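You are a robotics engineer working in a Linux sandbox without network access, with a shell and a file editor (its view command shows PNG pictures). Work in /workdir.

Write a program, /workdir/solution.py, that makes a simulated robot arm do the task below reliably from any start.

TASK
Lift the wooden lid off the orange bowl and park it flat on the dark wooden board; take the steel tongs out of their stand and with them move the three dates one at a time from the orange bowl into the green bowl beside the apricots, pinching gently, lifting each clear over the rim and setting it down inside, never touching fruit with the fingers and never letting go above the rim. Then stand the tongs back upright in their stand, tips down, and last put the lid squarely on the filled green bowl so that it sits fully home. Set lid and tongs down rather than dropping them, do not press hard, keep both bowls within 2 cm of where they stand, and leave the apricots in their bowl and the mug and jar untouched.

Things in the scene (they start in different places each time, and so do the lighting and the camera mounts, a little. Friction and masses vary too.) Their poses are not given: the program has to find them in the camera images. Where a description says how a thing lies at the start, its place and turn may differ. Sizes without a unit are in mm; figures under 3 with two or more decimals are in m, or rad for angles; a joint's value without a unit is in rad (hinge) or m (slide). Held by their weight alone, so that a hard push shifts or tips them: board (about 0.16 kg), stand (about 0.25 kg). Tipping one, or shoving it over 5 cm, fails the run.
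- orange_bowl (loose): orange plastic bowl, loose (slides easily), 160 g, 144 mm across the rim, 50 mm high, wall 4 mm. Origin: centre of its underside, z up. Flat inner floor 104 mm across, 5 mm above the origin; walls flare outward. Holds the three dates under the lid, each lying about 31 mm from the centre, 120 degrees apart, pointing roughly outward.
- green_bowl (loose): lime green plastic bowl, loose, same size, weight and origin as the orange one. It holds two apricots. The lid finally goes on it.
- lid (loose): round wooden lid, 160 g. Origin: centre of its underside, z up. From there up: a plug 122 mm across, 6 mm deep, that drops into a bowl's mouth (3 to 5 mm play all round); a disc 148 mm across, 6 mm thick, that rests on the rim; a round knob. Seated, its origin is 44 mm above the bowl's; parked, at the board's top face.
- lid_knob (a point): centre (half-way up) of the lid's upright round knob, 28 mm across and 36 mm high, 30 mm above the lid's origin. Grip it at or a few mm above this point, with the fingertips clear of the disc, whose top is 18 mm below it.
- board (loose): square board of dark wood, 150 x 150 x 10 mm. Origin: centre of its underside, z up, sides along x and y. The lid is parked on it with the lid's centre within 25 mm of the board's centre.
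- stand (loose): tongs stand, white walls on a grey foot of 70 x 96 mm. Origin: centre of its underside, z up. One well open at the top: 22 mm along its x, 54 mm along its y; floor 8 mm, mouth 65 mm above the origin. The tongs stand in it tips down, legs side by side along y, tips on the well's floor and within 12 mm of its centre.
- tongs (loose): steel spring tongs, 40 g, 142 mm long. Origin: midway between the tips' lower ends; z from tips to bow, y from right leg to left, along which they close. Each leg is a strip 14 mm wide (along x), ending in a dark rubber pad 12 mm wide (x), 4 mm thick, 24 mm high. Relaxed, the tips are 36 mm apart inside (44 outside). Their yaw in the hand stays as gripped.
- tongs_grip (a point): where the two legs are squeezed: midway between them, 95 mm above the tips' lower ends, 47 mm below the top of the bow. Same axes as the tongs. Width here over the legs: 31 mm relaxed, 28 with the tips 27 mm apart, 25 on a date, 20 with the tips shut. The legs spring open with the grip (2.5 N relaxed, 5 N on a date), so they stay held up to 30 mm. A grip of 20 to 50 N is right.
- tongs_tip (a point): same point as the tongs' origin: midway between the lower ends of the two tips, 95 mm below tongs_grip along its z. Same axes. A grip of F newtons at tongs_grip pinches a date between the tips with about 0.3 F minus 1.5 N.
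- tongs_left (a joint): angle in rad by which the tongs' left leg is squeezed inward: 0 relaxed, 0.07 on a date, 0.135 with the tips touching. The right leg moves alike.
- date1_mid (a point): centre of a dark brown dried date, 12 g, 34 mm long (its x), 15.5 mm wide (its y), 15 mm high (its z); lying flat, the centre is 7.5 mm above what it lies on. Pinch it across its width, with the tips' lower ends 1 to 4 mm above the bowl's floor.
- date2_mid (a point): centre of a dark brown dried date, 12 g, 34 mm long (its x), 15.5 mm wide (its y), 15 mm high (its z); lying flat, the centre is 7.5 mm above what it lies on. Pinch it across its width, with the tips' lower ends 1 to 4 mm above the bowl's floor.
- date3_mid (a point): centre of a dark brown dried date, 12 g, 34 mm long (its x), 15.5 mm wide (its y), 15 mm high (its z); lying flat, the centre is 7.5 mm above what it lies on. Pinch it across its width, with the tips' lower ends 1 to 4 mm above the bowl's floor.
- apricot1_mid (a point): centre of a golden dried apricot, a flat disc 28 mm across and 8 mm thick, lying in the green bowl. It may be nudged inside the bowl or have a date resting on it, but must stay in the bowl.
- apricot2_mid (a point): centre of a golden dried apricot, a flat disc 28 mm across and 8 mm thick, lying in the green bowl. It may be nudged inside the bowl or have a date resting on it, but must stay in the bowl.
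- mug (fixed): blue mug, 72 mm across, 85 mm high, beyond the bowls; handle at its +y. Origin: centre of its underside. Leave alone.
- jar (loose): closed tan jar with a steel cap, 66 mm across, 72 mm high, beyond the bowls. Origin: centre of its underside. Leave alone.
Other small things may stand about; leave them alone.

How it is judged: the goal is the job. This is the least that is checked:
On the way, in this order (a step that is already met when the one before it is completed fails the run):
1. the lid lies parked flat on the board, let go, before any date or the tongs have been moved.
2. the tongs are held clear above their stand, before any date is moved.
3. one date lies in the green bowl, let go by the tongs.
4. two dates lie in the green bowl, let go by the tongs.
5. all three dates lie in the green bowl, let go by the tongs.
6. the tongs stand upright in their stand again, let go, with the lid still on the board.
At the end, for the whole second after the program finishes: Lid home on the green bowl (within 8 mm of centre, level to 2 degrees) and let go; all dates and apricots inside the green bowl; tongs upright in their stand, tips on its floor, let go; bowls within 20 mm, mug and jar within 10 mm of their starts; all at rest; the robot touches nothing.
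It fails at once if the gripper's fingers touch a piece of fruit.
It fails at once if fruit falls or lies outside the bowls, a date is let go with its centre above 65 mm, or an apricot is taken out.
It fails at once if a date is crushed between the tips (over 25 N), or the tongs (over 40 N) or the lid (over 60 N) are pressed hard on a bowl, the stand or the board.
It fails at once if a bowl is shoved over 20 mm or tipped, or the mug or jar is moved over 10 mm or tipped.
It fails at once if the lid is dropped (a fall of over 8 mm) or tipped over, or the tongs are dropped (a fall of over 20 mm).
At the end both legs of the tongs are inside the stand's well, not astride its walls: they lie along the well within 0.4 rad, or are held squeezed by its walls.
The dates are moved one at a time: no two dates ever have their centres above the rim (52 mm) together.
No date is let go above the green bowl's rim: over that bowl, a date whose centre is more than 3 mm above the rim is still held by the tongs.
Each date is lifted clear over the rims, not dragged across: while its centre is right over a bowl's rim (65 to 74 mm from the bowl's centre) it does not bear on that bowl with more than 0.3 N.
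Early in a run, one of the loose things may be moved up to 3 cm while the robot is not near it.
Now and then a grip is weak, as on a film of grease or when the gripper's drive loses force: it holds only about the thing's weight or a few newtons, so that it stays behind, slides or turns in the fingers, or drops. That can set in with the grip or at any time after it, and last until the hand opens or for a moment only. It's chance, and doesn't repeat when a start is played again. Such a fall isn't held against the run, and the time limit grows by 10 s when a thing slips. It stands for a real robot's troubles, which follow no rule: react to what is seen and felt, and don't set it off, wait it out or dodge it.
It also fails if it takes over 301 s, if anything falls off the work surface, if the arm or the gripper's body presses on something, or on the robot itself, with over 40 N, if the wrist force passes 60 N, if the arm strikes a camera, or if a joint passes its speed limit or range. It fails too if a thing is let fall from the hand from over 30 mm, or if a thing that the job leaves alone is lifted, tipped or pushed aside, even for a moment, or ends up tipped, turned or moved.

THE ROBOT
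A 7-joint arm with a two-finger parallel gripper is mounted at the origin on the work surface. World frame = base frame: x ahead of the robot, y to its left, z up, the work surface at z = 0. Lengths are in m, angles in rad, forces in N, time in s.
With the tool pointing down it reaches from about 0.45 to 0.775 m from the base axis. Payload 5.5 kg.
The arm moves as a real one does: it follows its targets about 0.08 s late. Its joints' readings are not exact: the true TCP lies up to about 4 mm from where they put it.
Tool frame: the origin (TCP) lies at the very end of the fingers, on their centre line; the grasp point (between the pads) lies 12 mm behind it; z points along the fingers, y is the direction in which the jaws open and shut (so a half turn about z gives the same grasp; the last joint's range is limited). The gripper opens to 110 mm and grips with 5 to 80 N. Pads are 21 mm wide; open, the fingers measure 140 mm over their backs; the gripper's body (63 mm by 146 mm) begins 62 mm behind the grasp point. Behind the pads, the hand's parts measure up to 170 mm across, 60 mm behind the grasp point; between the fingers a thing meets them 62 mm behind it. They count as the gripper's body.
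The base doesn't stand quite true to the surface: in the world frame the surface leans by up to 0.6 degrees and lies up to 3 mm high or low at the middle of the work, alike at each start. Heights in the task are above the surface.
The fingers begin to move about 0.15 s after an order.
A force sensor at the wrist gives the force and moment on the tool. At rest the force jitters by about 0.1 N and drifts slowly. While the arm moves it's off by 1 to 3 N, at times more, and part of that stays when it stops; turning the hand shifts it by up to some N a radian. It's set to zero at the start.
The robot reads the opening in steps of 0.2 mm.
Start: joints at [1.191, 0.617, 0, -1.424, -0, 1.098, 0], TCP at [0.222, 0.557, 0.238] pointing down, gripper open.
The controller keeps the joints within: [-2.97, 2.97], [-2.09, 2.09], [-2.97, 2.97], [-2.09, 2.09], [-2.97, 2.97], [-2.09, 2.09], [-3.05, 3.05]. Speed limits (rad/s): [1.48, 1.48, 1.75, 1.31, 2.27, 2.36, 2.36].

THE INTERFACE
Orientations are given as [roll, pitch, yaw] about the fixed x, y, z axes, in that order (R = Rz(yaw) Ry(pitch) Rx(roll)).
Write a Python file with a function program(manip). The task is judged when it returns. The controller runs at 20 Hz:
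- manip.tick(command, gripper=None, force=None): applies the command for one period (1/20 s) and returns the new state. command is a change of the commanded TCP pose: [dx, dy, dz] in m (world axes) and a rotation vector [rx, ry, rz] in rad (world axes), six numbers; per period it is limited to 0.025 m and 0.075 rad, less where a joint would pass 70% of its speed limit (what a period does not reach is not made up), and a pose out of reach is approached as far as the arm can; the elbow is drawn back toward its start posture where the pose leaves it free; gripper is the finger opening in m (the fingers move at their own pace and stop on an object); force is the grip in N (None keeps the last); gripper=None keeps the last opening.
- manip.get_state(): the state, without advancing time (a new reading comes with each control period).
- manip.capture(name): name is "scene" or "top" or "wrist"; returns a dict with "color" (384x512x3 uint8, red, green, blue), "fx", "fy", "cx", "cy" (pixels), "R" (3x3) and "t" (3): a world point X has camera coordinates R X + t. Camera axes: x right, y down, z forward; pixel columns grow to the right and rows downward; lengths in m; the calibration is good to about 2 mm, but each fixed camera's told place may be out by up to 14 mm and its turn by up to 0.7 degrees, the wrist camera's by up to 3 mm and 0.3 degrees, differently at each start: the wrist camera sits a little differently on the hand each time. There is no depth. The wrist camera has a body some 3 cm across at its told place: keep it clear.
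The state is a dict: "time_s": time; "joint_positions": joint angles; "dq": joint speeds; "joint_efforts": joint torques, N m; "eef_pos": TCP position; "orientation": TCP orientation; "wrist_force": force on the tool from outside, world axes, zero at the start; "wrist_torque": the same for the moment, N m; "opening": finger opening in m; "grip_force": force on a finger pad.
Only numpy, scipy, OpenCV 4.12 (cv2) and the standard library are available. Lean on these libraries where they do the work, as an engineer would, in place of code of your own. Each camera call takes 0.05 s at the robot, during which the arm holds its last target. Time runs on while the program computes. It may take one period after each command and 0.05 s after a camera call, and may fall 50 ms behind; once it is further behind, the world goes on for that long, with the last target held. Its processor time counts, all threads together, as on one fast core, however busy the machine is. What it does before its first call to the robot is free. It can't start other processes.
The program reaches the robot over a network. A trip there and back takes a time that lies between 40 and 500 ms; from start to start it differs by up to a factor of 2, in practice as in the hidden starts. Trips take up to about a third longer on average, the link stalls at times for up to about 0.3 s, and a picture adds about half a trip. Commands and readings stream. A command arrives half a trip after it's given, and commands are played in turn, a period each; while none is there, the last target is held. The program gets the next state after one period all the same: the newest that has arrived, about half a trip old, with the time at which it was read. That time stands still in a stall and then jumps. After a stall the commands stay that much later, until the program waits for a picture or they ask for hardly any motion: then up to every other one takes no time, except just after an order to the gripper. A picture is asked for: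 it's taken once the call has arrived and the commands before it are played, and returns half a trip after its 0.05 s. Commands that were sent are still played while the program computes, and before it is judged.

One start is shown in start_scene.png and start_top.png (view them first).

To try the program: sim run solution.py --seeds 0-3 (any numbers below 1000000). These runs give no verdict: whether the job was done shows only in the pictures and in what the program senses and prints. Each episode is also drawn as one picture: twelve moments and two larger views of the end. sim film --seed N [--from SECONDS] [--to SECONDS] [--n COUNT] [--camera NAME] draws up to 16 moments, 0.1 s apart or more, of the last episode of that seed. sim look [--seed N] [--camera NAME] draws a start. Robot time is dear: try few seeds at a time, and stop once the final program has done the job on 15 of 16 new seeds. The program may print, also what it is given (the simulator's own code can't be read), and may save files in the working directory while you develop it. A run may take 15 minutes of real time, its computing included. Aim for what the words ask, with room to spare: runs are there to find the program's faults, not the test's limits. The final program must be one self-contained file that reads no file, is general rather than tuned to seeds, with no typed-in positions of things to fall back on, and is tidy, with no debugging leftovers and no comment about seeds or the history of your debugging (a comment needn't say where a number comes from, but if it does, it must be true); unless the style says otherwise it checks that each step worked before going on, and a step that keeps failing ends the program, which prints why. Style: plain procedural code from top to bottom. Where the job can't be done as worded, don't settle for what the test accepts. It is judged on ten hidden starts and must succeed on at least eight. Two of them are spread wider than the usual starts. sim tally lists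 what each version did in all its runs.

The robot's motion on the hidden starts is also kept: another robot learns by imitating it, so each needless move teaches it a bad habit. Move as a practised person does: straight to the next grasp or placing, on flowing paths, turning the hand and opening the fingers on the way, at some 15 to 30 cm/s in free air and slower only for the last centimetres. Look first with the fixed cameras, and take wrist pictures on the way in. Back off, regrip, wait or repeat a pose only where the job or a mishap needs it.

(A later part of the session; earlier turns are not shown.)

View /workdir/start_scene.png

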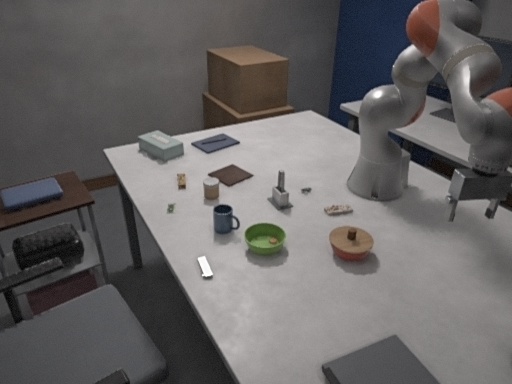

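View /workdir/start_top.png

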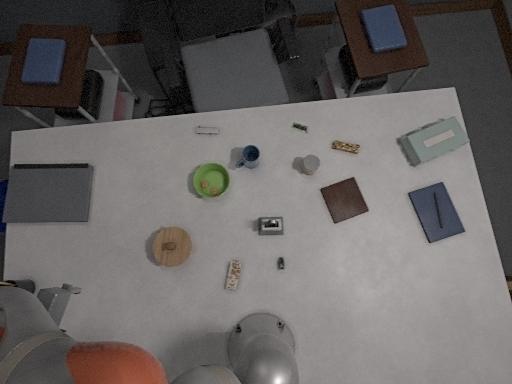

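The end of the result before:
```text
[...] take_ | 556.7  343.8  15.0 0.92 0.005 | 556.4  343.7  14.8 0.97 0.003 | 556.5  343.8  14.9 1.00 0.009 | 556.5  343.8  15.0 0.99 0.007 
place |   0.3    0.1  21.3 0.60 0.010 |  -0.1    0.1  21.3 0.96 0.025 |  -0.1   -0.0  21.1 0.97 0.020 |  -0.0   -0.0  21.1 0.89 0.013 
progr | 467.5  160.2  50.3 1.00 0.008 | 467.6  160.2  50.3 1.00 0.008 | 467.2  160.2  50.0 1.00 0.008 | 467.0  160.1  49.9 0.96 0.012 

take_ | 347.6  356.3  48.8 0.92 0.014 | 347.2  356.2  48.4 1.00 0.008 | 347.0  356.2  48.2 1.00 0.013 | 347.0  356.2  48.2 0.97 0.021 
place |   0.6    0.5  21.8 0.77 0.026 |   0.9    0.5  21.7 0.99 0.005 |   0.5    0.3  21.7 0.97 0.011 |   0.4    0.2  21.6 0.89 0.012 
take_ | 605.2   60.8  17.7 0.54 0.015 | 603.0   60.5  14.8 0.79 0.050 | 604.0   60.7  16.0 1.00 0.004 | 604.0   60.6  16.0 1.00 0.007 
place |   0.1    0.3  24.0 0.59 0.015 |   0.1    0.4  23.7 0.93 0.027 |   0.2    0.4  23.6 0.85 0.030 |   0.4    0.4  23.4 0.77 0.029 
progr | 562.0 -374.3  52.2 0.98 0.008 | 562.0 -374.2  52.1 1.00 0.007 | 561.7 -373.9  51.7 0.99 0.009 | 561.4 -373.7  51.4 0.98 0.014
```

```bash
cd /workdir; python3 - <<'E'
s=open('solution.py').read()
def cut(a,b,new):
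    global s
    i=s.index(a); j=s.index(b,i) if b else len(s); s=s[:i]+new+s[j:]
def rep(a,b):
    global s
    assert a in s,a; s=s.replace(a,b)
rep("LID_R, LID_TOP, LID_SEAT, BOARD_Z = 0.0736","LID_R, LID_TOP, LID_SEAT, BOARD_Z = 0.0734")
rep("np.array([0.0, -0.007])","np.array([-0.004, -0.006])")
cut("def fit_lid","def see_board",'''def fit_lid(shot, guess, reaches, slack):
    """Fit the lid's outline where the colour departs from that of its wood."""
    colour = cv2.transform(shot["image"], np.array([[1, -1, 0], [0, 1, -1], [0.07, 0.07, 0.07]]))
    wood = np.median(lookup(colour, project(shot, ring_model(shot, 0.05)(guess)[0])[None]), axis=1)
    likeness = -np.linalg.norm(colour - wood, axis=-1)
    return fit_edges(shot, likeness, ring_model(shot, LID_R, 0.005), guess, reaches, 4, slack)


def find_lid(shot, near, heights):
    """Centre of the lid's top face and that face's slope, or None."""
    fits = []
    for z in heights:
        points, rg, gb, _, seen = plan_view(shot, near, 0.2, z, 0.004)
        score, place, _ = best_match(seen * (is_lid(rg, gb) - 0.3), points, 2 * LID_R)
        if score > 0.25:
            centre, share = fit_lid(shot, place, (20, 8, 3, 2), [0.03] * 3)
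            if share > 0.9 and len(heights) == 1:
                return np.r_[centre, 0, 0]
            fits.append(fit_lid(shot, np.r_[centre, 0, 0], (12, 6, 3, 2), [0.03] * 3 + [0.3] * 2))
    pose, share = max(fits, key=lambda fit: fit[1], default=(None, 0))
    return pose if share > 0.55 else None


def see_held_lid(job, shot):
    """Update where the lid's underside is in the hand once level, and mask the lid in the picture."""
    top = shot["tcp"] + shot["axes"] @ (job["lid_in_hand"] - [0, 0, LID_TOP])
    pose, share = fit_lid(shot, top, (24, 8, 3, 2), [0.02] * 3)
    pose = np.r_[pose, 0, 0]
    if share < 0.85:
        pose, share = fit_lid(shot, pose, (16, 6, 3, 2), [0.02] * 3 + [0.2] * 2)
    if share < 0.45:
        return False
    levelled = pose[:3] - np.r_[0.02 * pose[3:], LID_TOP]       # it pivots between the pads
    job["lid_in_hand"] = (levelled - shot["tcp"]) @ shot["axes"]
    rim = project(shot, ring_model(shot, LID_R + 0.003, 0.006)(pose)[0])
    cv2.fillConvexPoly(shot["hand"], cv2.convexHull(rim.round().astype(np.int32)), 255)
    print("  held lid", (job["lid_in_hand"] * 1e3).round(1), pose[3:].round(3), round(share, 2))  #DBG
    return True


''')
rep('''        print("    date", (pose * 1e3).round(1), ((pose - np.r_[place[:2], yaw]) * 1e3).round(1), round(score, 2), round(share, 2))  #DBG\n''','')
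rep("pose, share = fit_edges(shot, darkness","pose, _ = fit_edges(shot, darkness")
rep('''    return dates, points, seen & plastic & (radius < FLOOR_R + 0.003)
''','''    print("    dates", len(dates))  #DBG
    return dates, points, seen & plastic & (radius < FLOOR_R + 0.003)


def find_stray_date(job, shot, near):
    """A date lying on the table or the parked lid: its place, direction and what it lies on."""
    for on_lid, height in ((False, 0.0), (True, job["lid_z"] + LID_TOP)):
        points, rg, _, bright, seen = plan_view(shot, near, 0.2, surface(job, near) + height + 0.0075, 0.002)
        distance = {name: np.linalg.norm(points[..., :2] - job[name], axis=-1)
                    for name in ("lid", "orange", "green", "stand", "mug")}
        around = cv2.morphologyEx(bright, cv2.MORPH_CLOSE, cv2.getStructuringElement(cv2.MORPH_ELLIPSE, (17, 17)))
        region = (seen & ((distance["lid"] < LID_R) == on_lid) & (distance["lid"] > 0.022) & (distance["stand"] > 0.045)
                  & (np.minimum(distance["orange"], distance["green"]) > RIM_R) & (distance["mug"] > 0.07)
                  & (np.abs(np.linalg.norm(points[..., :2], axis=-1) - 0.595) < 0.185))
        dates = pick_out_dates(shot, points, region & (around - bright > 0.45) & (rg > -0.03) & (rg < 0.3))
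        if dates:
            return *dates[0], height
    return None
''')
cut("def swoop","def upward_force",'''def swoop(job, goal, upright, speed=EASY, trouble=None):
    """Come in slanting and turning, then straight down for the last `upright`, slowing at the end."""
    above = goal + [0, 0, min(upright, max(job["pose"][2] - goal[2], 0.01)), 0]
    return glide(job, [(above, EASY), (goal + [0, 0, 0.008, 0], speed), (goal, min(speed, SLOW))], trouble)


''')
cut("def set_down","def work_fingers",'''def lower(job, goal, upright, grip, speed=EASY):
    """Bring a load down to the goal, easing the grip near the end so that the load gives way
    instead of pressing hard. Returns False if it met something on the way."""
    job["unloaded"] = upward_force(job)

    def bumped(job):
        if job["pose"][2] < goal[2] + 0.03:
            job["force"] = grip
        return upward_force(job) - job["unloaded"] > (5.0 if speed > SLOW else 3.0)
    return swoop(job, goal, upright, speed, bumped)


def set_down(job, goal, upright, grip, threshold, speed=EASY):
    """Lower a load until it bears on something. Returns how far above the goal it touched."""
    if lower(job, goal + [0, 0, 0.0008, 0], upright, grip, speed):
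        while upward_force(job) - job["unloaded"] < threshold and job["pose"][2] > goal[2] - 0.015:
            step_to(job, job["pose"] - [0, 0, CREEP * PERIOD, 0])
        job["trouble_at"] = np.array(job["state"]["eef_pos"])
    print("  touch %.1f mm, f %.1f" % ((job["trouble_at"][2] - goal[2]) * 1e3, upward_force(job) - job["unloaded"]), "at", goal[:2].round(3))  #DBG
    return job["trouble_at"][2] - goal[2]


''')
rep('''def travel(job, goal, lift=0.0, trouble=None):
    """Rise straight by at least `lift`, then arc over whatever lies between to the goal."""
    start = job["pose"]
''','''def travel(job, goal, trouble=None):
    """Rise straight out of where the hand has been working, then arc over whatever lies between."""
    start, lift, job["exit"] = job["pose"], job["exit"], 0.0
''')
rep('''def let_go(job):
    job["opening"], job["load"] = OPEN, None
''','''def let_go(job, exit_rise):
    job["opening"], job["load"], job["exit"] = OPEN, None, exit_rise
''')
cut("# ---------------------------------------------------------------- the lid",None,'''# ---------------------------------------------------------------- the lid

def lid_lost(job):
    return job["state"]["opening"] < 0.02


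def approach_lid(job, fallen):
    """Go above the lid and measure it. Returns the slope of its top."""
    job["opening"] = OPEN
    for height in (0.17, 0.24) if fallen else (0.105, 0.17, 0.24):
        travel(job, viewpoint_for(job, job["lid"], neutral_yaw(job["lid"]), job["lid_z"] + height))
        rests = np.array([0.0, LID_SEAT / 2, LID_SEAT] if fallen else [job["lid_z"]])
        lid = find_lid(look(job), job["lid"], surface(job, job["lid"]) + rests + LID_TOP)
        if lid is not None:
            break
    else:
        raise StepFailed("the wrist camera does not show the lid")
    print("  lid", (lid * 1e3).round(1), "dz %.1f" % ((lid[2] - LID_TOP - job["lid_z"] - surface(job, lid)) * 1e3), "moved", ((lid[:2] - job["lid"]) * 1e3).round(1))  #DBG
    if not job["levelled"]:                          # the lid on its bowl gives the surface's height
        job["level"], job["levelled"] = lid[2] - LID_TOP - LID_SEAT - SURFACE_SLOPE @ lid[:2], True
        job["orange"] = lid[:2]
    job["lid"], job["lid_z"] = lid[:2], lid[2] - LID_TOP - surface(job, lid)
    return lid[3:]


def grasp_lid(job, slope):
    yaw = job["pose"][3]
    if np.linalg.norm(slope) > 0.06:                 # closing along the slope sets a tilted lid level
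        yaw = grasp_yaw(job, job["lid"], np.arctan2(slope[1], slope[0]) + np.pi / 2)
    height = surface(job, job["lid"]) + job["lid_z"] + LID_HANG + 0.035 * np.linalg.norm(slope)
    swoop(job, np.r_[job["lid"] - 0.02 * slope, height, yaw], 0.045)
    width = work_fingers(job, 0.0, LID_GRIP, lambda state: state["opening"] < 0.04)
    job["load"], job["lid_in_hand"], job["exit"] = "lid", np.array([0, 0, LID_HANG]), 0.035
    job["trouble_at"] = job["pose"][:3]
    return 0.023 < width < 0.035


def place_lid(job, name, height):
    """Carry the held lid to the board or the green bowl and set it down there. False if it slips."""
    for back in (0.04, 0.08, 0.06):
        yaw = neutral_yaw(job[name])
        if not travel(job, viewpoint_for(job, job[name], yaw, height + 0.08, back), lid_lost):
            return False
        shot = look(job)
        job["trouble_at"] = shot["tcp"]
        if lid_lost(job):
            return False
        if not see_held_lid(job, shot):
            continue
        if not (see_board(job, shot) if name == "board" else see_bowl(job, shot, name, search=False)):
            continue
        goal = pose_for(np.r_[job[name], surface(job, job[name]) + height], yaw, job["lid_in_hand"])
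        touch = set_down(job, goal, 0.035, LID_EASED, 3.0)
        if lid_lost(job):
            return False
        if abs(touch) < 0.0035:
            job["lid"], job["lid_z"] = job[name], height
            return True
        if touch < 0 or name == "board":             # it has shifted in the fingers: check it by eye
            return False
        job["force"], job["exit"] = LID_GRIP, 0.03   # the plug has caught on the rim
    raise StepFailed(f"the lid cannot be set flat on the {name}")


def move_lid(job, name, height, play):
    for attempt in range(TRIES):
        slope = approach_lid(job, fallen=attempt > 0)
        if (np.linalg.norm(job["lid"] - job[name]) < play and abs(job["lid_z"] - height) < 0.002
                and np.linalg.norm(slope) < 0.025):
            return
        placed = grasp_lid(job, slope) and place_lid(job, name, height)
        let_go(job, 0.04)
        if placed:
            return
        print("the lid slipped")
        job["lid"], job["lid_z"] = job["trouble_at"][:2], LID_SEAT
    raise StepFailed("the lid keeps slipping")


# ---------------------------------------------------------------- the tongs

def tongs_lost(job):
    return job["state"]["grip_force"] < 0.3 or job["state"]["opening"] < 0.015


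def tongs_gone(job):
    """True if the tongs have left the fingers, and not just eased in them for a moment."""
    for _ in range(8):
        if not tongs_lost(job):
            return False
        hold(job, 1)
    return True


def part_tips(job):
    """Ease the fingers open until the tips stand apart; less so if the tongs have slid down."""
    leverage = np.clip(1 - (job["tips"][2] - TONGS_HANG) / 0.041, 0.3, 1)
    job["opening"], job["force"] = ON_DATE + (TIPS_APART - ON_DATE) * leverage, TONGS_GRIP


def well_floor_pose(job):
    floor = np.r_[job["stand"], surface(job, job["stand"]) + WELL_FLOOR]
    return pose_for(floor, grasp_yaw(job, floor, job["stand_yaw"]), job["tips"])


def take_tongs(job):
    job["opening"] = OPEN
    for height in (0.19, 0.24):
        travel(job, viewpoint_for(job, job["stand"], grasp_yaw(job, job["stand"], job["stand_yaw"]), height))
        if see_stand(job, look(job)):
            break
    else:
        raise StepFailed("the wrist camera does not show the stand")
    job["tips"], job["tongs_shifted"] = np.array([0, 0, TONGS_HANG]), False
    swoop(job, well_floor_pose(job), 0.08)
    work_fingers(job, TIPS_APART, TONGS_GRIP, lambda state: state["opening"] < 0.03)
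    if tongs_gone(job):
        raise StepFailed("the tongs are not in their stand")
    job["load"], job["exit"] = "tongs", 0.09


def stand_tongs(job):
    """Put the held tongs in their stand and let go. False if they slip on the way."""
    for _ in range(TRIES):
        yaw = grasp_yaw(job, job["stand"], job["stand_yaw"])
        if not travel(job, viewpoint_for(job, job["stand"], yaw, job["tips"][2] + 0.1, 0.025), tongs_lost):
            if tongs_gone(job):
                return False
            continue
        shot = look(job)
        see_tongs(job, shot)
        see_stand(job, shot)
        touch = set_down(job, well_floor_pose(job), 0.085, TONGS_EASED, 1.5, GINGERLY if job["tongs_shifted"] else EASY)
        if touch < 0.025:
            let_go(job, 0.07)
            return True
        job["exit"], job["tongs_shifted"] = 0.03, True           # the tips have met the well's mouth
    raise StepFailed("the tongs will not go into their stand")


def recover_tongs(job):
    print("the tongs slipped", job["state"])
    look(job); job["manip"].capture("scene"); job["manip"].capture("top")  #DBG
    let_go(job, 0.03)
    take_tongs(job)


# ---------------------------------------------------------------- the dates

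def date_lost(job):
    return abs(job["state"]["opening"] - ON_DATE) > 0.0025


def look_into(job, name, yaw, trouble):
    """Hold the tongs over a bowl and see what is in it; None if something slips on the way."""
    for back in (0.038, 0.06):
        if not travel(job, viewpoint_for(job, job[name], yaw, job["tips"][2] + 0.08, back), trouble):
            return None
        shot = look(job)
        if trouble(job):
            job["trouble_at"] = shot["tcp"]
            return None
        see_tongs(job, shot)
        if see_bowl(job, shot, name):
            return bowl_contents(job, shot, name)
    raise StepFailed(f"the wrist camera does not show the {name} bowl")


def seek_fallen_date(job):
    near, job["fell_at"] = job["fell_at"], None
    if not travel(job, viewpoint_for(job, near, job["pose"][3], job["tips"][2] + 0.14, 0.06), tongs_lost):
        job["fell_at"] = near
        return None
    shot = look(job)
    see_tongs(job, shot)
    return find_stray_date(job, shot, near)


def choose_date(job):
    """The next date to move: its place, direction and the height of what it lies on."""
    def effort(date):
        return abs(grasp_yaw(job, *date) - job["pose"][3])

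    if job["fell_at"] is not None and np.linalg.norm(job["fell_at"] - job["orange"]) > FLOOR_R:
        stray = seek_fallen_date(job)
        if stray or tongs_lost(job):
            return stray
    yaw = grasp_yaw(job, *min(job["dates"], key=effort)) if job["dates"] else neutral_yaw(job["orange"])
    contents = look_into(job, "orange", yaw, tongs_lost)
    if contents is None:
        return None
    job["dates"] = sorted(contents[0], key=effort)
    if job["dates"]:
        return *job["dates"].pop(0), FLOOR_Z
    job["emptied"] = True
    return seek_fallen_date(job) if job["fell_at"] is not None else None


def pinch_date(job, place, direction, height):
    floor = np.r_[place, surface(job, place) + height]
    goal = pose_for(floor + [0, 0, TIP_GAP], grasp_yaw(job, place, direction), job["tips"])
    if job["tongs_shifted"] or height != FLOOR_Z:    # the height is in doubt: feel for the floor
        set_down(job, goal - [0, 0, TIP_GAP, 0], 0.035, TONGS_GRIP, 1.5, GINGERLY)
        glide(job, [(job["pose"] + [0, 0, TIP_GAP, 0], SLOW)])
    else:
        swoop(job, goal, 0.035)
    job["exit"], job["trouble_at"] = 0.05, floor
    work_fingers(job, 0.0, TONGS_GRIP, lambda state: state["grip_force"] > 0.7 * TONGS_GRIP)
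    print("  pinch", job["state"]["opening"], job["state"]["wrist_force"].round(1))  #DBG
    return not date_lost(job)


def deliver_date(job):
    """Carry the pinched date to the green bowl and set it down on a free spot. False if it slips."""
    middle = neutral_yaw(job["green"])
    for _ in range(TRIES):
        contents = look_into(job, "green", np.clip(job["pose"][3], middle - 1.8, middle + 1.8), date_lost)
        if contents is not None:
            break
        hold(job, 4)
        if date_lost(job):
            return False
    else:
        return False
    place, yaw = free_spot(job, *contents[1:])
    goal = pose_for(np.r_[place, surface(job, place) + FLOOR_Z + TIP_GAP], yaw, job["tips"])
    if job["tongs_shifted"]:
        set_down(job, goal, 0.035, TONGS_EASED, 1.5, GINGERLY)
    else:
        lower(job, goal - [0, 0, 0.0007, 0], 0.035, TONGS_EASED)
    part_tips(job)
    hold(job, 3); print("  release f %.1f" % (upward_force(job) - job["unloaded"])); hold(job, 3)  #DBG
    job["exit"], job["delivered"] = 0.05, job["delivered"] + 1
    return True


def move_dates(job):
    for _ in range(3 + 2 * TRIES):
        date = choose_date(job)
        if date and not (pinch_date(job, *date) and deliver_date(job)):
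            print("a date slipped", job["state"])
            job["fell_at"] = job["trouble_at"][:2]
            part_tips(job)
            hold(job, 8)
        if tongs_gone(job):
            recover_tongs(job)
        elif job["delivered"] >= 3 or job["emptied"]:
            contents = look_into(job, "green", job["pose"][3], tongs_lost)
            job["delivered"], job["emptied"] = len(contents[0]) if contents else job["delivered"], False
            if job["delivered"] == 3:
                return
        elif np.linalg.norm(job["tips"] - [0, 0, TONGS_HANG]) > 0.012:      # far out of place: grip afresh
            (take_tongs if stand_tongs(job) else recover_tongs)(job)
    raise StepFailed("not all three dates could be brought into the green bowl")


def program(manip):
    state = manip.get_state()
    job = {"manip": manip, "state": state, "pose": np.r_[state["eef_pos"], state["orientation"][2]],
           "opening": None, "force": None, "load": None, "exit": 0.0,
           "level": 0.0, "levelled": False, "lid_z": LID_SEAT,
           "dates": [], "delivered": 0, "emptied": False, "fell_at": None}
    try:
        calibrate_wrist_camera(job)
        survey(job)
        move_lid(job, "board", BOARD_Z, play=0.015)
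        take_tongs(job)
        move_dates(job)
        while not stand_tongs(job):
            recover_tongs(job)
        move_lid(job, "green", LID_SEAT, play=0.005)
        glide(job, [(job["pose"] + [0, 0, 0.08, 0], EASY)])
        look(job)  #DBG
        print("done")
    except StepFailed as reason:
        print("stopped:", reason)
''')
rep("FAST, EASY, SLOW, CREEP = 0.28, 0.16, 0.06, 0.008","FAST, EASY, SLOW, GINGERLY, CREEP = 0.28, 0.16, 0.06, 0.03, 0.008")
rep("20.0, 6.0, 24.0, 14.0","20.0, 6.0, 24.0, 12.0")
open('solution.py','w').write(s)
E
time sh go.sh 4-11 > out1.txt; grep -v -e "dates [0-9]" -e "^seed.*drawn" out1.txt
```

```text
seed 4: ran (56.69 s, 0.97 s of it while the program computed)
  peaks (forces smoothed over 0.04 s; joint_speed as a share of its limit): {'wrist_N': 12.85, 'joint_speed': 0.54}
  printed:
    /workdir/d/run_1799219051071.pkl
      lid [ 664.6 -135.    50.3    0.     0. ] dz -3.8 moved [12.6 -2.5]
      held lid [-0.4  0.3 20.5] [0. 0.] 1.0
      board [21. -3.] 0.4
      touch -0.1 mm, f 7.6 at [0.377 0.409]
      stand [ 641.2  224.8   -7.7 -253.6] moved [10.2  4.8] dz -0.1 0.99
      tongs bow 1.0 (0.90) tips 0.0 -0.5 (1.41) open 28.9
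      bowl orange [ 664.8 -134.5   44.2] moved [0.2 0.5] dz -0.1 1.0
      pinch 0.02527 [ 0.6  1.2 -0.4]
      tongs bow 0.8 (0.95) tips 0.0 -0.5 (1.51) open 25.3
      bowl green [ 514.2 -421.7   46.9] moved [12.9 -8.4] dz 0.2 1.0
      spot [33.  8.] twist 0.00 gap 5.5
      release f 4.8
      tongs bow 1.0 (0.67) tips 0.0 -0.5 (1.81) open 28.9
      bowl orange [ 665.  -134.4   43.8] moved [0.2 0.1] dz -0.5 1.0
      pinch 0.02527 [ 1.2  1.6 -0.2]
      tongs bow 0.8 (0.92) tips 0.0 -0.5 (1.95) open 25.3
      bowl green [ 514.5 -421.6   46.7] moved [0.3 0.1] dz 0.0 1.0
      spot [ 28. -18.] twist 0.00 gap 5.1
      release f 6.0
      tongs bow 1.0 (0.46) tips 0.0 -0.5 (2.13) open 28.9
      bowl orange [ 665.3 -135.    43.7] moved [ 0.3 -0.6] dz -0.6 1.0
      pinch 0.02527 [ 1.8  1.  -0.6]
      tongs bow 1.0 (0.84) tips 0.0 -0.5 (2.75) open 25.3
      bowl green [ 514.8 -421.7   46.5] moved [ 0.3 -0.1] dz -0.1 1.0
      spot [-33.  -2.] twist 0.00 gap 4.7
      release f -0.8
      tongs bow 1.0 (0.83) tips 0.0 -0.5 (3.03) open 28.9
      bowl green [ 514.8 -421.6   46.6] moved [0.1 0.1] dz -0.0 1.0
      tongs bow 1.2 (0.69) tips 0.0 -0.5 (4.27) open 28.9
      stand [ 641.   225.1   -6.9 -258.3] moved [-0.3  0.3] dz 0.8 0.86
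      touch 0.3 mm, f 2.8 at [0.641 0.226]
      lid [376.2 409.6  14.8   0.    0. ] dz 0.6 moved [-0.9  0.5]
      held lid [-0.2  0.4 21.6] [0. 0.] 0.96
      bowl green [ 514.  -421.9   46.6] moved [-0.9 -0.3] dz -0.0 1.0
      touch -0.0 mm, f 9.0 at [ 0.514 -0.422]
    done
seed 5: ran (53.58 s, 1.13 s of it while the program computed)
  peaks (forces smoothed over 0.04 s; joint_speed as a share of its limit): {'wrist_N': 13.45, 'joint_speed': 0.6}
  printed:
    /workdir/d/run_1799219051076.pkl
      lid [456.7 157.4  50.    0.    0. ] dz -3.2 moved [ 0.3 10.6]
      held lid [ 0.1  0.  21.2] [0. 0.] 0.99
      board [-18.  12.] 0.14
      touch -0.5 mm, f 11.4 at [ 0.485 -0.38 ]
      stand [ 598.5 -115.5   -4.8  551.3] moved [5.5 4.5] dz 0.0 1.0
      tongs bow -0.2 (0.84) tips 1.0 -0.5 (2.61) open 28.9
      bowl orange [456.4 157.6  43.7] moved [-0.3  0.2] dz -0.3 1.0
      pinch 0.02527 [ 0.5 -0.2 -0.9]
      tongs bow -0.2 (0.81) tips 1.0 -1.0 (3.67) open 25.3
      bowl green [500.5 396.7  42.7] moved [-1.  13.2] dz 0.3 1.0
      spot [-34.  -1.] twist 0.00 gap 5.8
      release f -1.0
      tongs bow -0.2 (0.85) tips 1.0 -0.5 (3.01) open 28.9
      bowl orange [456.4 157.3  43.3] moved [-0.  -0.3] dz -0.7 1.0
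      pinch 0.02527 [ 0.9 -0.4 -0.7]
      tongs bow -0.2 (0.79) tips 1.0 0.0 (3.74) open 25.3
      bowl green [500.2 396.6  42.2] moved [-0.4 -0. ] dz -0.2 1.0
      spot [ 25. -24.] twist 0.00 gap 5.1
      release f -0.8
      tongs bow -0.2 (0.89) tips 1.0 0.0 (2.43) open 28.9
      bowl orange [456.3 157.8  43.1] moved [-0.1  0.5] dz -0.9 1.0
      pinch 0.02527 [ 1.  -1.6 -0.5]
      tongs bow -0.2 (0.85) tips 1.0 0.0 (2.78) open 25.3
      bowl green [500.1 397.   42. ] moved [-0.   0.3] dz -0.4 1.0
      spot [-22.  25.] twist 0.00 gap 3.3
      release f -0.5
      tongs bow -0.2 (0.88) tips 1.0 0.0 (4.02) open 28.9
      bowl green [500.  397.1  42. ] moved [-0.1  0.1] dz -0.3 1.0
      tongs bow -0.2 (0.71) tips 1.0 0.0 (6.16) open 28.9
      stand [ 598.7 -115.7   -4.6  554.2] moved [ 0.2 -0.2] dz 0.3 1.0
      touch -0.3 mm, f 6.4 at [ 0.6   -0.115]
      lid [ 486.1 -379.2   19.2    0.     0. ] dz 0.1 moved [0.7 0.3]
      held lid [ 0.3  0.2 21.2] [0. 0.] 0.97
      bowl green [500.5 396.5  42.4] moved [ 0.4 -0.6] dz 0.0 1.0
      touch -0.1 mm, f 13.4 at [0.501 0.396]
    done
seed 6: ran (59.34 s, 1.22 s of it while the program computed)
  peaks (forces smoothed over 0.04 s; joint_speed as a share of its limit): {'wrist_N': 12.66, 'joint_speed': 0.53}
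  printed:
    /workdir/d/run_1799219051070.pkl
      lid [601.3 173.7  49.6   0.    0. ] dz -3.0 moved [2.5 7.9]
      held lid [-0.4  0.  20.5] [0. 0.] 1.0
      board [27.  6.] 0.43
      touch 0.3 mm, f 13.1 at [ 0.509 -0.146]
      stand [538.7 405.7  -8.8 356.3] moved [ 4.7 10.7] dz -1.3 0.99
      tongs bow 1.5 (0.93) tips 0.0 -1.0 (2.86) open 28.9
      bowl orange [601.3 173.8  43.4] moved [-0.   0.2] dz -0.2 1.0
      pinch 0.02546 [ 0.1  0.1 -0.2]
      tongs bow 1.5 (0.96) tips -0.5 -0.5 (5.01) open 25.5
      bowl green [ 425.9 -391.2   47.8] moved [2.6 7.4] dz 0.1 1.0
      spot [34.  6.] twist 0.00 gap 5.1
      release f 5.4
      tongs bow 1.8 (0.85) tips 0.0 -1.0 (3.48) open 28.9
      bowl orange [601.4 173.7  43.7] moved [ 0.2 -0.2] dz 0.1 1.0
      pinch 0.02546 [-0.6  0.3 -0.2]
      tongs bow 1.5 (0.97) tips 0.0 -0.5 (4.90) open 25.5
      bowl green [ 425.8 -391.4   47.7] moved [-0.1 -0.1] dz 0.0 1.0
      spot [  7. -34.] twist 0.00 gap 5.0
      release f -1.1
      tongs bow 1.5 (0.96) tips 0.0 -1.0 (2.63) open 28.9
      bowl orange [601.3 173.8  42.8] moved [-0.1  0.1] dz -0.8 1.0
      pinch 0.02546 [ 0.3 -1.7 -0.2]
      tongs bow 1.2 (0.98) tips 0.0 -0.5 (3.12) open 25.5
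      bowl green [ 425.7 -390.9   47.7] moved [-0.1  0.4] dz 0.0 1.0
      spot [-20. -26.] twist 0.00 gap 5.4
      release f -0.6
      tongs bow 1.5 (0.94) tips 0.0 -1.0 (3.82) open 28.9
      bowl green [ 425.9 -390.9   47.8] moved [0.2 0.1] dz 0.1 1.0
      tongs bow 1.5 (0.95) tips 0.0 -1.0 (7.83) open 28.9
      stand [538.7 405.7  -8.8 355.2] moved [0. 0.] dz -1.3 0.85
      touch -0.0 mm, f 2.8 at [0.538 0.407]
      lid [ 509.9 -145.6   18.6    0.     0. ] dz 0.7 moved [0.3 0.5]
      held lid [ 0.   0.1 21.4] [0. 0.] 0.99
      bowl green [ 425.4 -391.1   47.7] moved [-0.5 -0.3] dz -0.0 1.0
      touch -0.2 mm, f 13.7 at [ 0.425 -0.391]
    done
seed 7: ran (53.86 s, 1.17 s of it while the program computed)
  peaks (forces smoothed over 0.04 s; joint_speed as a share of its limit): {'wrist_N': 12.97, 'joint_speed': 0.55}
  printed:
    /workdir/d/run_1799219051070.pkl
      lid [452.  133.5  50.3   0.    0. ] dz -3.1 moved [0.9 6.8]
      held lid [-0.2  0.  21.2] [0. 0.] 0.95
      board [-12.  -6.] 0.25
      touch -0.0 mm, f 11.6 at [ 0.527 -0.219]
      stand [ 448.9 -430.4   -2.4 -270.6] moved [0.9 2.6] dz -0.1 0.95
      tongs bow 0.0 (0.76) tips 1.0 0.0 (2.30) open 28.9
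      bowl orange [451.7 134.1  43.8] moved [-0.3  0.6] dz -0.5 1.0
      pinch 0.02546 [-0.1 -0.6 -0.6]
      tongs bow -0.2 (0.92) tips 0.5 0.0 (3.59) open 25.5
      bowl green [376.3 409.3  42.7] moved [ 2.9 11.5] dz -0.2 1.0
      spot [18. 30.] twist 0.00 gap 5.0
      release f 1.3
      tongs bow -0.2 (0.96) tips 1.0 0.5 (1.91) open 28.9
      bowl orange [452.3 133.8  44. ] moved [ 0.6 -0.4] dz -0.3 1.0
      pinch 0.02546 [ 0.1 -0.2 -0.2]
      tongs bow -0.2 (0.95) tips 0.5 0.0 (3.53) open 25.5
      bowl green [376.7 409.1  42.9] moved [ 0.4 -0.2] dz -0.1 1.0
      spot [32.  5.] twist 0.00 gap 5.0
      release f 0.2
      tongs bow 0.0 (0.97) tips 1.0 0.0 (2.13) open 28.9
      bowl orange [452.8 133.9  43.9] moved [0.5 0.2] dz -0.4 1.0
      pinch 0.02546 [-0.7  0.3 -0.5]
      tongs bow -0.2 (0.83) tips 0.5 0.0 (2.25) open 25.5
      bowl green [377.1 409.3  42.9] moved [0.4 0.2] dz -0.0 1.0
      spot [-9. 36.] twist 0.00 gap 1.1
      release f 0.7
      tongs bow 0.0 (0.80) tips 1.0 0.0 (2.80) open 28.9
      bowl green [377.3 409.3  42.8] moved [ 0.2 -0.1] dz -0.1 1.0
      tongs bow 0.0 (0.90) tips 1.0 0.0 (3.45) open 28.9
      stand [ 448.2 -431.    -3.6 -272.5] moved [-0.7 -0.6] dz -1.3 0.97
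      touch -0.4 mm, f 4.0 at [ 0.449 -0.431]
      lid [ 527.8 -218.7   18.6    0.     0. ] dz 0.5 moved [0.5 0.5]
      held lid [ 0.2  0.1 21.5] [0. 0.] 0.96
      bowl green [376.5 409.1  42.9] moved [-0.8 -0.1] dz -0.0 1.0
      touch -0.6 mm, f 13.3 at [0.377 0.409]
    done
seed 8: ran (56.83 s, 1.07 s of it while the program computed)
  peaks (forces smoothed over 0.04 s; joint_speed as a share of its limit): {'wrist_N': 11.74, 'joint_speed': 0.51}
  printed:
    /workdir/d/run_1799219144740.pkl
      lid [562.5  20.3  50.8   0.    0. ] dz -2.9 moved [-2.1 10.6]
      held lid [-0.2 -0.3 20.6] [0. 0.] 0.93
      board [18. 12.] 0.39
      touch 0.2 mm, f 11.7 at [ 0.501 -0.165]
      stand [454.4 410.7  -9.  -48.1] moved [-2.6 12.7] dz -1.9 0.91
      tongs bow 2.0 (0.98) tips 0.0 0.0 (2.49) open 28.9
      bowl orange [562.4  20.4  44.6] moved [-0.1  0.1] dz -0.2 1.0
      pinch 0.02546 [-0.8  1.5 -0.7]
      tongs bow 2.0 (0.98) tips -0.5 0.0 (3.92) open 25.5
      bowl green [ 456.3 -417.1   48.1] moved [ 3.6 10.8] dz 0.3 1.0
      spot [ 33. -10.] twist 0.00 gap 5.5
      release f 3.7
      tongs bow 2.0 (0.99) tips 0.0 0.5 (2.94) open 28.9
      bowl orange [562.2  20.6  44.5] moved [-0.2  0.2] dz -0.3 1.0
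      pinch 0.02546 [-0.5  2.9 -0.6]
      tongs bow 2.0 (0.97) tips 0.0 0.0 (5.25) open 25.5
      bowl green [ 455.5 -417.    48.1] moved [-0.8  0.2] dz 0.3 0.99
      spot [-6. 33.] twist 0.00 gap 5.0
      release f 4.3
      tongs bow 2.2 (0.93) tips 0.0 0.0 (2.43) open 28.9
      bowl orange [561.8  21.3  44. ] moved [-0.4  0.7] dz -0.7 1.0
      pinch 0.02546 [ 1.7  2.7 -0.6]
      tongs bow 0.2 (0.90) tips -0.5 0.0 (3.16) open 25.5
      bowl green [ 455.3 -416.    47.9] moved [-0.2  1. ] dz 0.0 1.0
      spot [31. 15.] twist -0.25 gap 5.1
      release f 3.1
      tongs bow 0.2 (0.91) tips 0.0 0.0 (3.64) open 28.9
      bowl green [ 455.3 -415.8   48.1] moved [0.  0.2] dz 0.2 0.98
      tongs bow 0.2 (0.83) tips 0.0 0.0 (7.52) open 28.9
      stand [453.6 410.8  -7.1 -46.8] moved [-0.8  0.1] dz 0.0 0.89
      touch -0.0 mm, f 6.1 at [0.454 0.411]
      lid [ 501.  -165.5   19.     0.     0. ] dz 0.9 moved [0.3 0.3]
      held lid [ 0.1 -0.3 21.6] [0. 0.] 0.96
      bowl green [ 455.3 -416.9   47.8] moved [ 0.  -1.1] dz 0.0 0.98
      touch -0.2 mm, f 12.5 at [ 0.456 -0.417]
    done
seed 9: ran (54.02 s, 1.13 s of it while the program computed)
  peaks (forces smoothed over 0.04 s; joint_speed as a share of its limit): {'wrist_N': 11.98, 'joint_speed': 0.58}
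  printed:
    /workdir/d/run_1799219147613.pkl
      lid [578.8 183.6  49.3   0.    0. ] dz -3.3 moved [-14.8   2.7]
      held lid [ 0.2  0.2 20.8] [0. 0.] 0.99
      board [3. 6.] 0.2
      touch 0.0 mm, f 4.4 at [0.369 0.255]
      stand [543.2 -44.3  -5.2 570.8] moved [-11.8   0.7] dz 0.0 1.0
      tongs bow -1.0 (0.97) tips 1.5 0.0 (1.73) open 28.9
      bowl orange [578.8 183.7  43.3] moved [-0.   0.2] dz 0.0 1.0
      pinch 0.02527 [-0.2 -0.3 -0.5]
      tongs bow -1.2 (0.93) tips 1.0 0.0 (1.85) open 25.3
      bowl green [ 443.8 -255.8   47.3] moved [-8.7  0. ] dz 0.8 1.0
      spot [  3. -33.] twist 0.00 gap 5.1
      release f 0.2
      tongs bow -1.0 (0.94) tips 1.5 0.0 (1.62) open 28.9
      bowl orange [578.8 184.   43.6] moved [0.  0.3] dz 0.4 1.0
      pinch 0.02546 [-0.  -0.2 -0.5]
      tongs bow -1.2 (0.90) tips 1.0 0.0 (2.13) open 25.5
      bowl green [ 443.8 -255.7   47.4] moved [-0.   0.1] dz 0.9 1.0
      spot [-11.  33.] twist 0.00 gap 5.0
      release f 1.9
      tongs bow 5.2 (0.26) tips 1.5 0.5 (1.41) open 28.9
      bowl orange [578.8 183.3  43.1] moved [-0.  -0.7] dz -0.2 1.0
      pinch 0.02527 [-1.2 -0.8 -1.1]
      tongs bow -1.0 (0.96) tips 0.5 0.0 (1.49) open 25.3
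      bowl green [ 443.6 -256.4   47.3] moved [-0.2 -0.7] dz 0.8 0.98
      spot [ 30. -21.] twist 0.00 gap 1.7
      release f -0.3
      tongs bow -1.0 (0.97) tips 1.5 0.5 (2.50) open 28.9
      bowl green [ 443.6 -256.1   47.3] moved [-0.   0.3] dz 0.8 1.0
      tongs bow -1.0 (0.92) tips 1.0 0.5 (3.84) open 28.9
      stand [543.2 -44.1  -5.1 569.6] moved [-0.1  0.2] dz 0.1 1.0
      touch -0.0 mm, f 6.0 at [ 0.544 -0.044]
      lid [369.1 255.9  16.2   0.    0. ] dz 0.5 moved [0.  0.7]
      held lid [ 0.5  0.2 21.2] [0. 0.] 1.0
      bowl green [ 443.2 -256.7   46.5] moved [-0.4 -0.6] dz 0.0 1.0
      touch 0.2 mm, f 8.7 at [ 0.444 -0.257]
    done
seed 10: ran (52.38 s, 0.91 s of it while the program computed)
  peaks (forces smoothed over 0.04 s; joint_speed as a share of its limit): {'wrist_N': 12.56, 'joint_speed': 0.6}
  printed:
    /workdir/d/run_1799219150616.pkl
      lid [621.1   2.6  50.6   0.    0. ] dz -2.9 moved [2.6 3.1]
      held lid [-0.2  0.  20.7] [0. 0.] 1.0
      board [  6. -24.] 0.2
      touch -0.1 mm, f 14.6 at [0.438 0.063]
      stand [ 459.8 -403.1   -3.5  301. ] moved [ 7.8 -6.1] dz -1.2 0.93
      tongs bow -0.5 (0.96) tips 1.0 -0.5 (3.06) open 28.9
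      bowl orange [621.1   3.   44.4] moved [-0.1  0.4] dz -0.3 0.98
      pinch 0.02546 [ 0.4  0.2 -0.7]
      tongs bow -0.5 (0.97) tips 0.5 0.0 (3.96) open 25.5
      bowl green [542.6 296.5  43.6] moved [1.3 6.7] dz 0.5 1.0
      spot [ 23. -25.] twist 0.00 gap 5.3
      release f 4.9
      tongs bow -0.5 (0.98) tips 1.0 -0.5 (3.75) open 28.9
      bowl orange [621.    3.   44.7] moved [-0.  0.] dz 0.1 1.0
      pinch 0.02546 [ 0.1  0.1 -0.4]
      tongs bow -0.5 (0.95) tips 0.5 0.0 (4.50) open 25.5
      bowl green [542.6 296.7  43.8] moved [-0.1  0.1] dz 0.7 1.0
      spot [-34.   4.] twist 0.00 gap 5.4
      release f 0.5
      tongs bow -0.2 (0.83) tips 0.5 -0.5 (2.15) open 28.9
      bowl orange [621.1   2.8  44.8] moved [ 0.  -0.1] dz 0.2 1.0
      pinch 0.02546 [-0.3 -0.8 -0.6]
      tongs bow -0.2 (0.91) tips 0.5 0.0 (3.15) open 25.5
      bowl green [542.6 296.5  44. ] moved [ 0.  -0.2] dz 0.9 1.0
      spot [32. -2.] twist 0.00 gap 5.0
      release f 2.3
      tongs bow -0.2 (0.92) tips 1.0 0.0 (3.27) open 28.9
      bowl green [542.7 296.3  43.9] moved [ 0.1 -0.1] dz 0.7 1.0
      tongs bow -0.2 (0.93) tips 1.0 0.0 (6.68) open 28.9
      stand [ 459.8 -403.5   -2.5  297.2] moved [-0.  -0.5] dz -0.2 0.9
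      touch -0.5 mm, f 6.0 at [ 0.461 -0.403]
      lid [437.8  63.3  17.7   0.    0. ] dz 0.7 moved [0.1 0.6]
      held lid [ 0.2  0.  21.4] [0. 0.] 0.99
      bowl green [542.8 296.3  43.2] moved [ 0.1 -0.1] dz 0.0 1.0
      touch 0.2 mm, f 10.4 at [0.543 0.296]
    done
seed 11: ran (52.03 s, 0.95 s of it while the program computed)
  peaks (forces smoothed over 0.04 s; joint_speed as a share of its limit): {'wrist_N': 12.23, 'joint_speed': 0.6}
  printed:
    /workdir/d/run_1799219158812.pkl
      lid [475.9 346.3  48.8   0.    0. ] dz -3.2 moved [14.6  4.2]
      held lid [-0.  -0.  21.2] [0. 0.] 1.0
      board [12. 30.] 0.41
      touch 0.3 mm, f 7.5 at [0.678 0.025]
      stand [ 385.  -399.4   -2.2    3.5] moved [17.   0.6] dz 0.1 0.95
      tongs bow -1.0 (0.96) tips 1.0 1.0 (2.05) open 28.9
      bowl orange [475.3 346.7  42.4] moved [-0.6  0.4] dz -0.4 1.0
      pinch 0.02546 [-0.2 -0.1 -0.1]
      tongs bow -1.0 (0.98) tips 0.5 0.5 (4.01) open 25.5
      bowl green [513.9 106.1  45. ] moved [12.4  3.1] dz 0.9 1.0
      spot [-31. -15.] twist 0.00 gap 5.3
      release f 4.4
      tongs bow -1.0 (0.83) tips 1.0 0.5 (2.41) open 28.9
      bowl orange [476.  347.2  42.4] moved [0.7 0.5] dz -0.4 1.0
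      pinch 0.02546 [ 0.1 -0.4 -0.2]
      tongs bow -1.0 (0.96) tips 1.0 0.5 (4.72) open 25.5
      bowl green [514.  106.5  44.8] moved [0.1 0.5] dz 0.7 1.0
      spot [ 24. -25.] twist 0.00 gap 5.1
      release f 1.8
      tongs bow -1.0 (0.98) tips 1.0 0.5 (2.18) open 28.9
      bowl orange [475.9 348.   42.4] moved [-0.2  0.7] dz -0.4 1.0
      pinch 0.02546 [ 0.4  0.1 -0.3]
      tongs bow -1.0 (0.96) tips 1.0 0.5 (4.81) open 25.5
      bowl green [514.1 106.6  44.6] moved [0.1 0.1] dz 0.5 1.0
      spot [ -7. -33.] twist 0.00 gap 5.5
      release f -1.6
      tongs bow -1.0 (0.96) tips 1.0 0.5 (3.78) open 28.9
      bowl green [514.1 106.7  44.7] moved [-0.   0.1] dz 0.6 1.0
      tongs bow -0.8 (0.95) tips 1.0 1.0 (7.66) open 28.9
      stand [ 384.6 -400.1   -2.2   10.5] moved [-0.4 -0.7] dz 0.1 0.87
      touch -0.4 mm, f 4.0 at [ 0.386 -0.401]
      lid [678.3  25.7  16.5   0.    0. ] dz 0.6 moved [0.2 0.5]
      held lid [ 0.1 -0.1 21.2] [0. 0.] 0.96
      bowl green [512.9 106.1  44.1] moved [-1.1 -0.6] dz 0.0 1.0
      touch 0.1 mm, f 13.6 at [0.513 0.106]
    done
8 run

real	3m20.485s
user	0m0.076s
sys	0m0.004s
```

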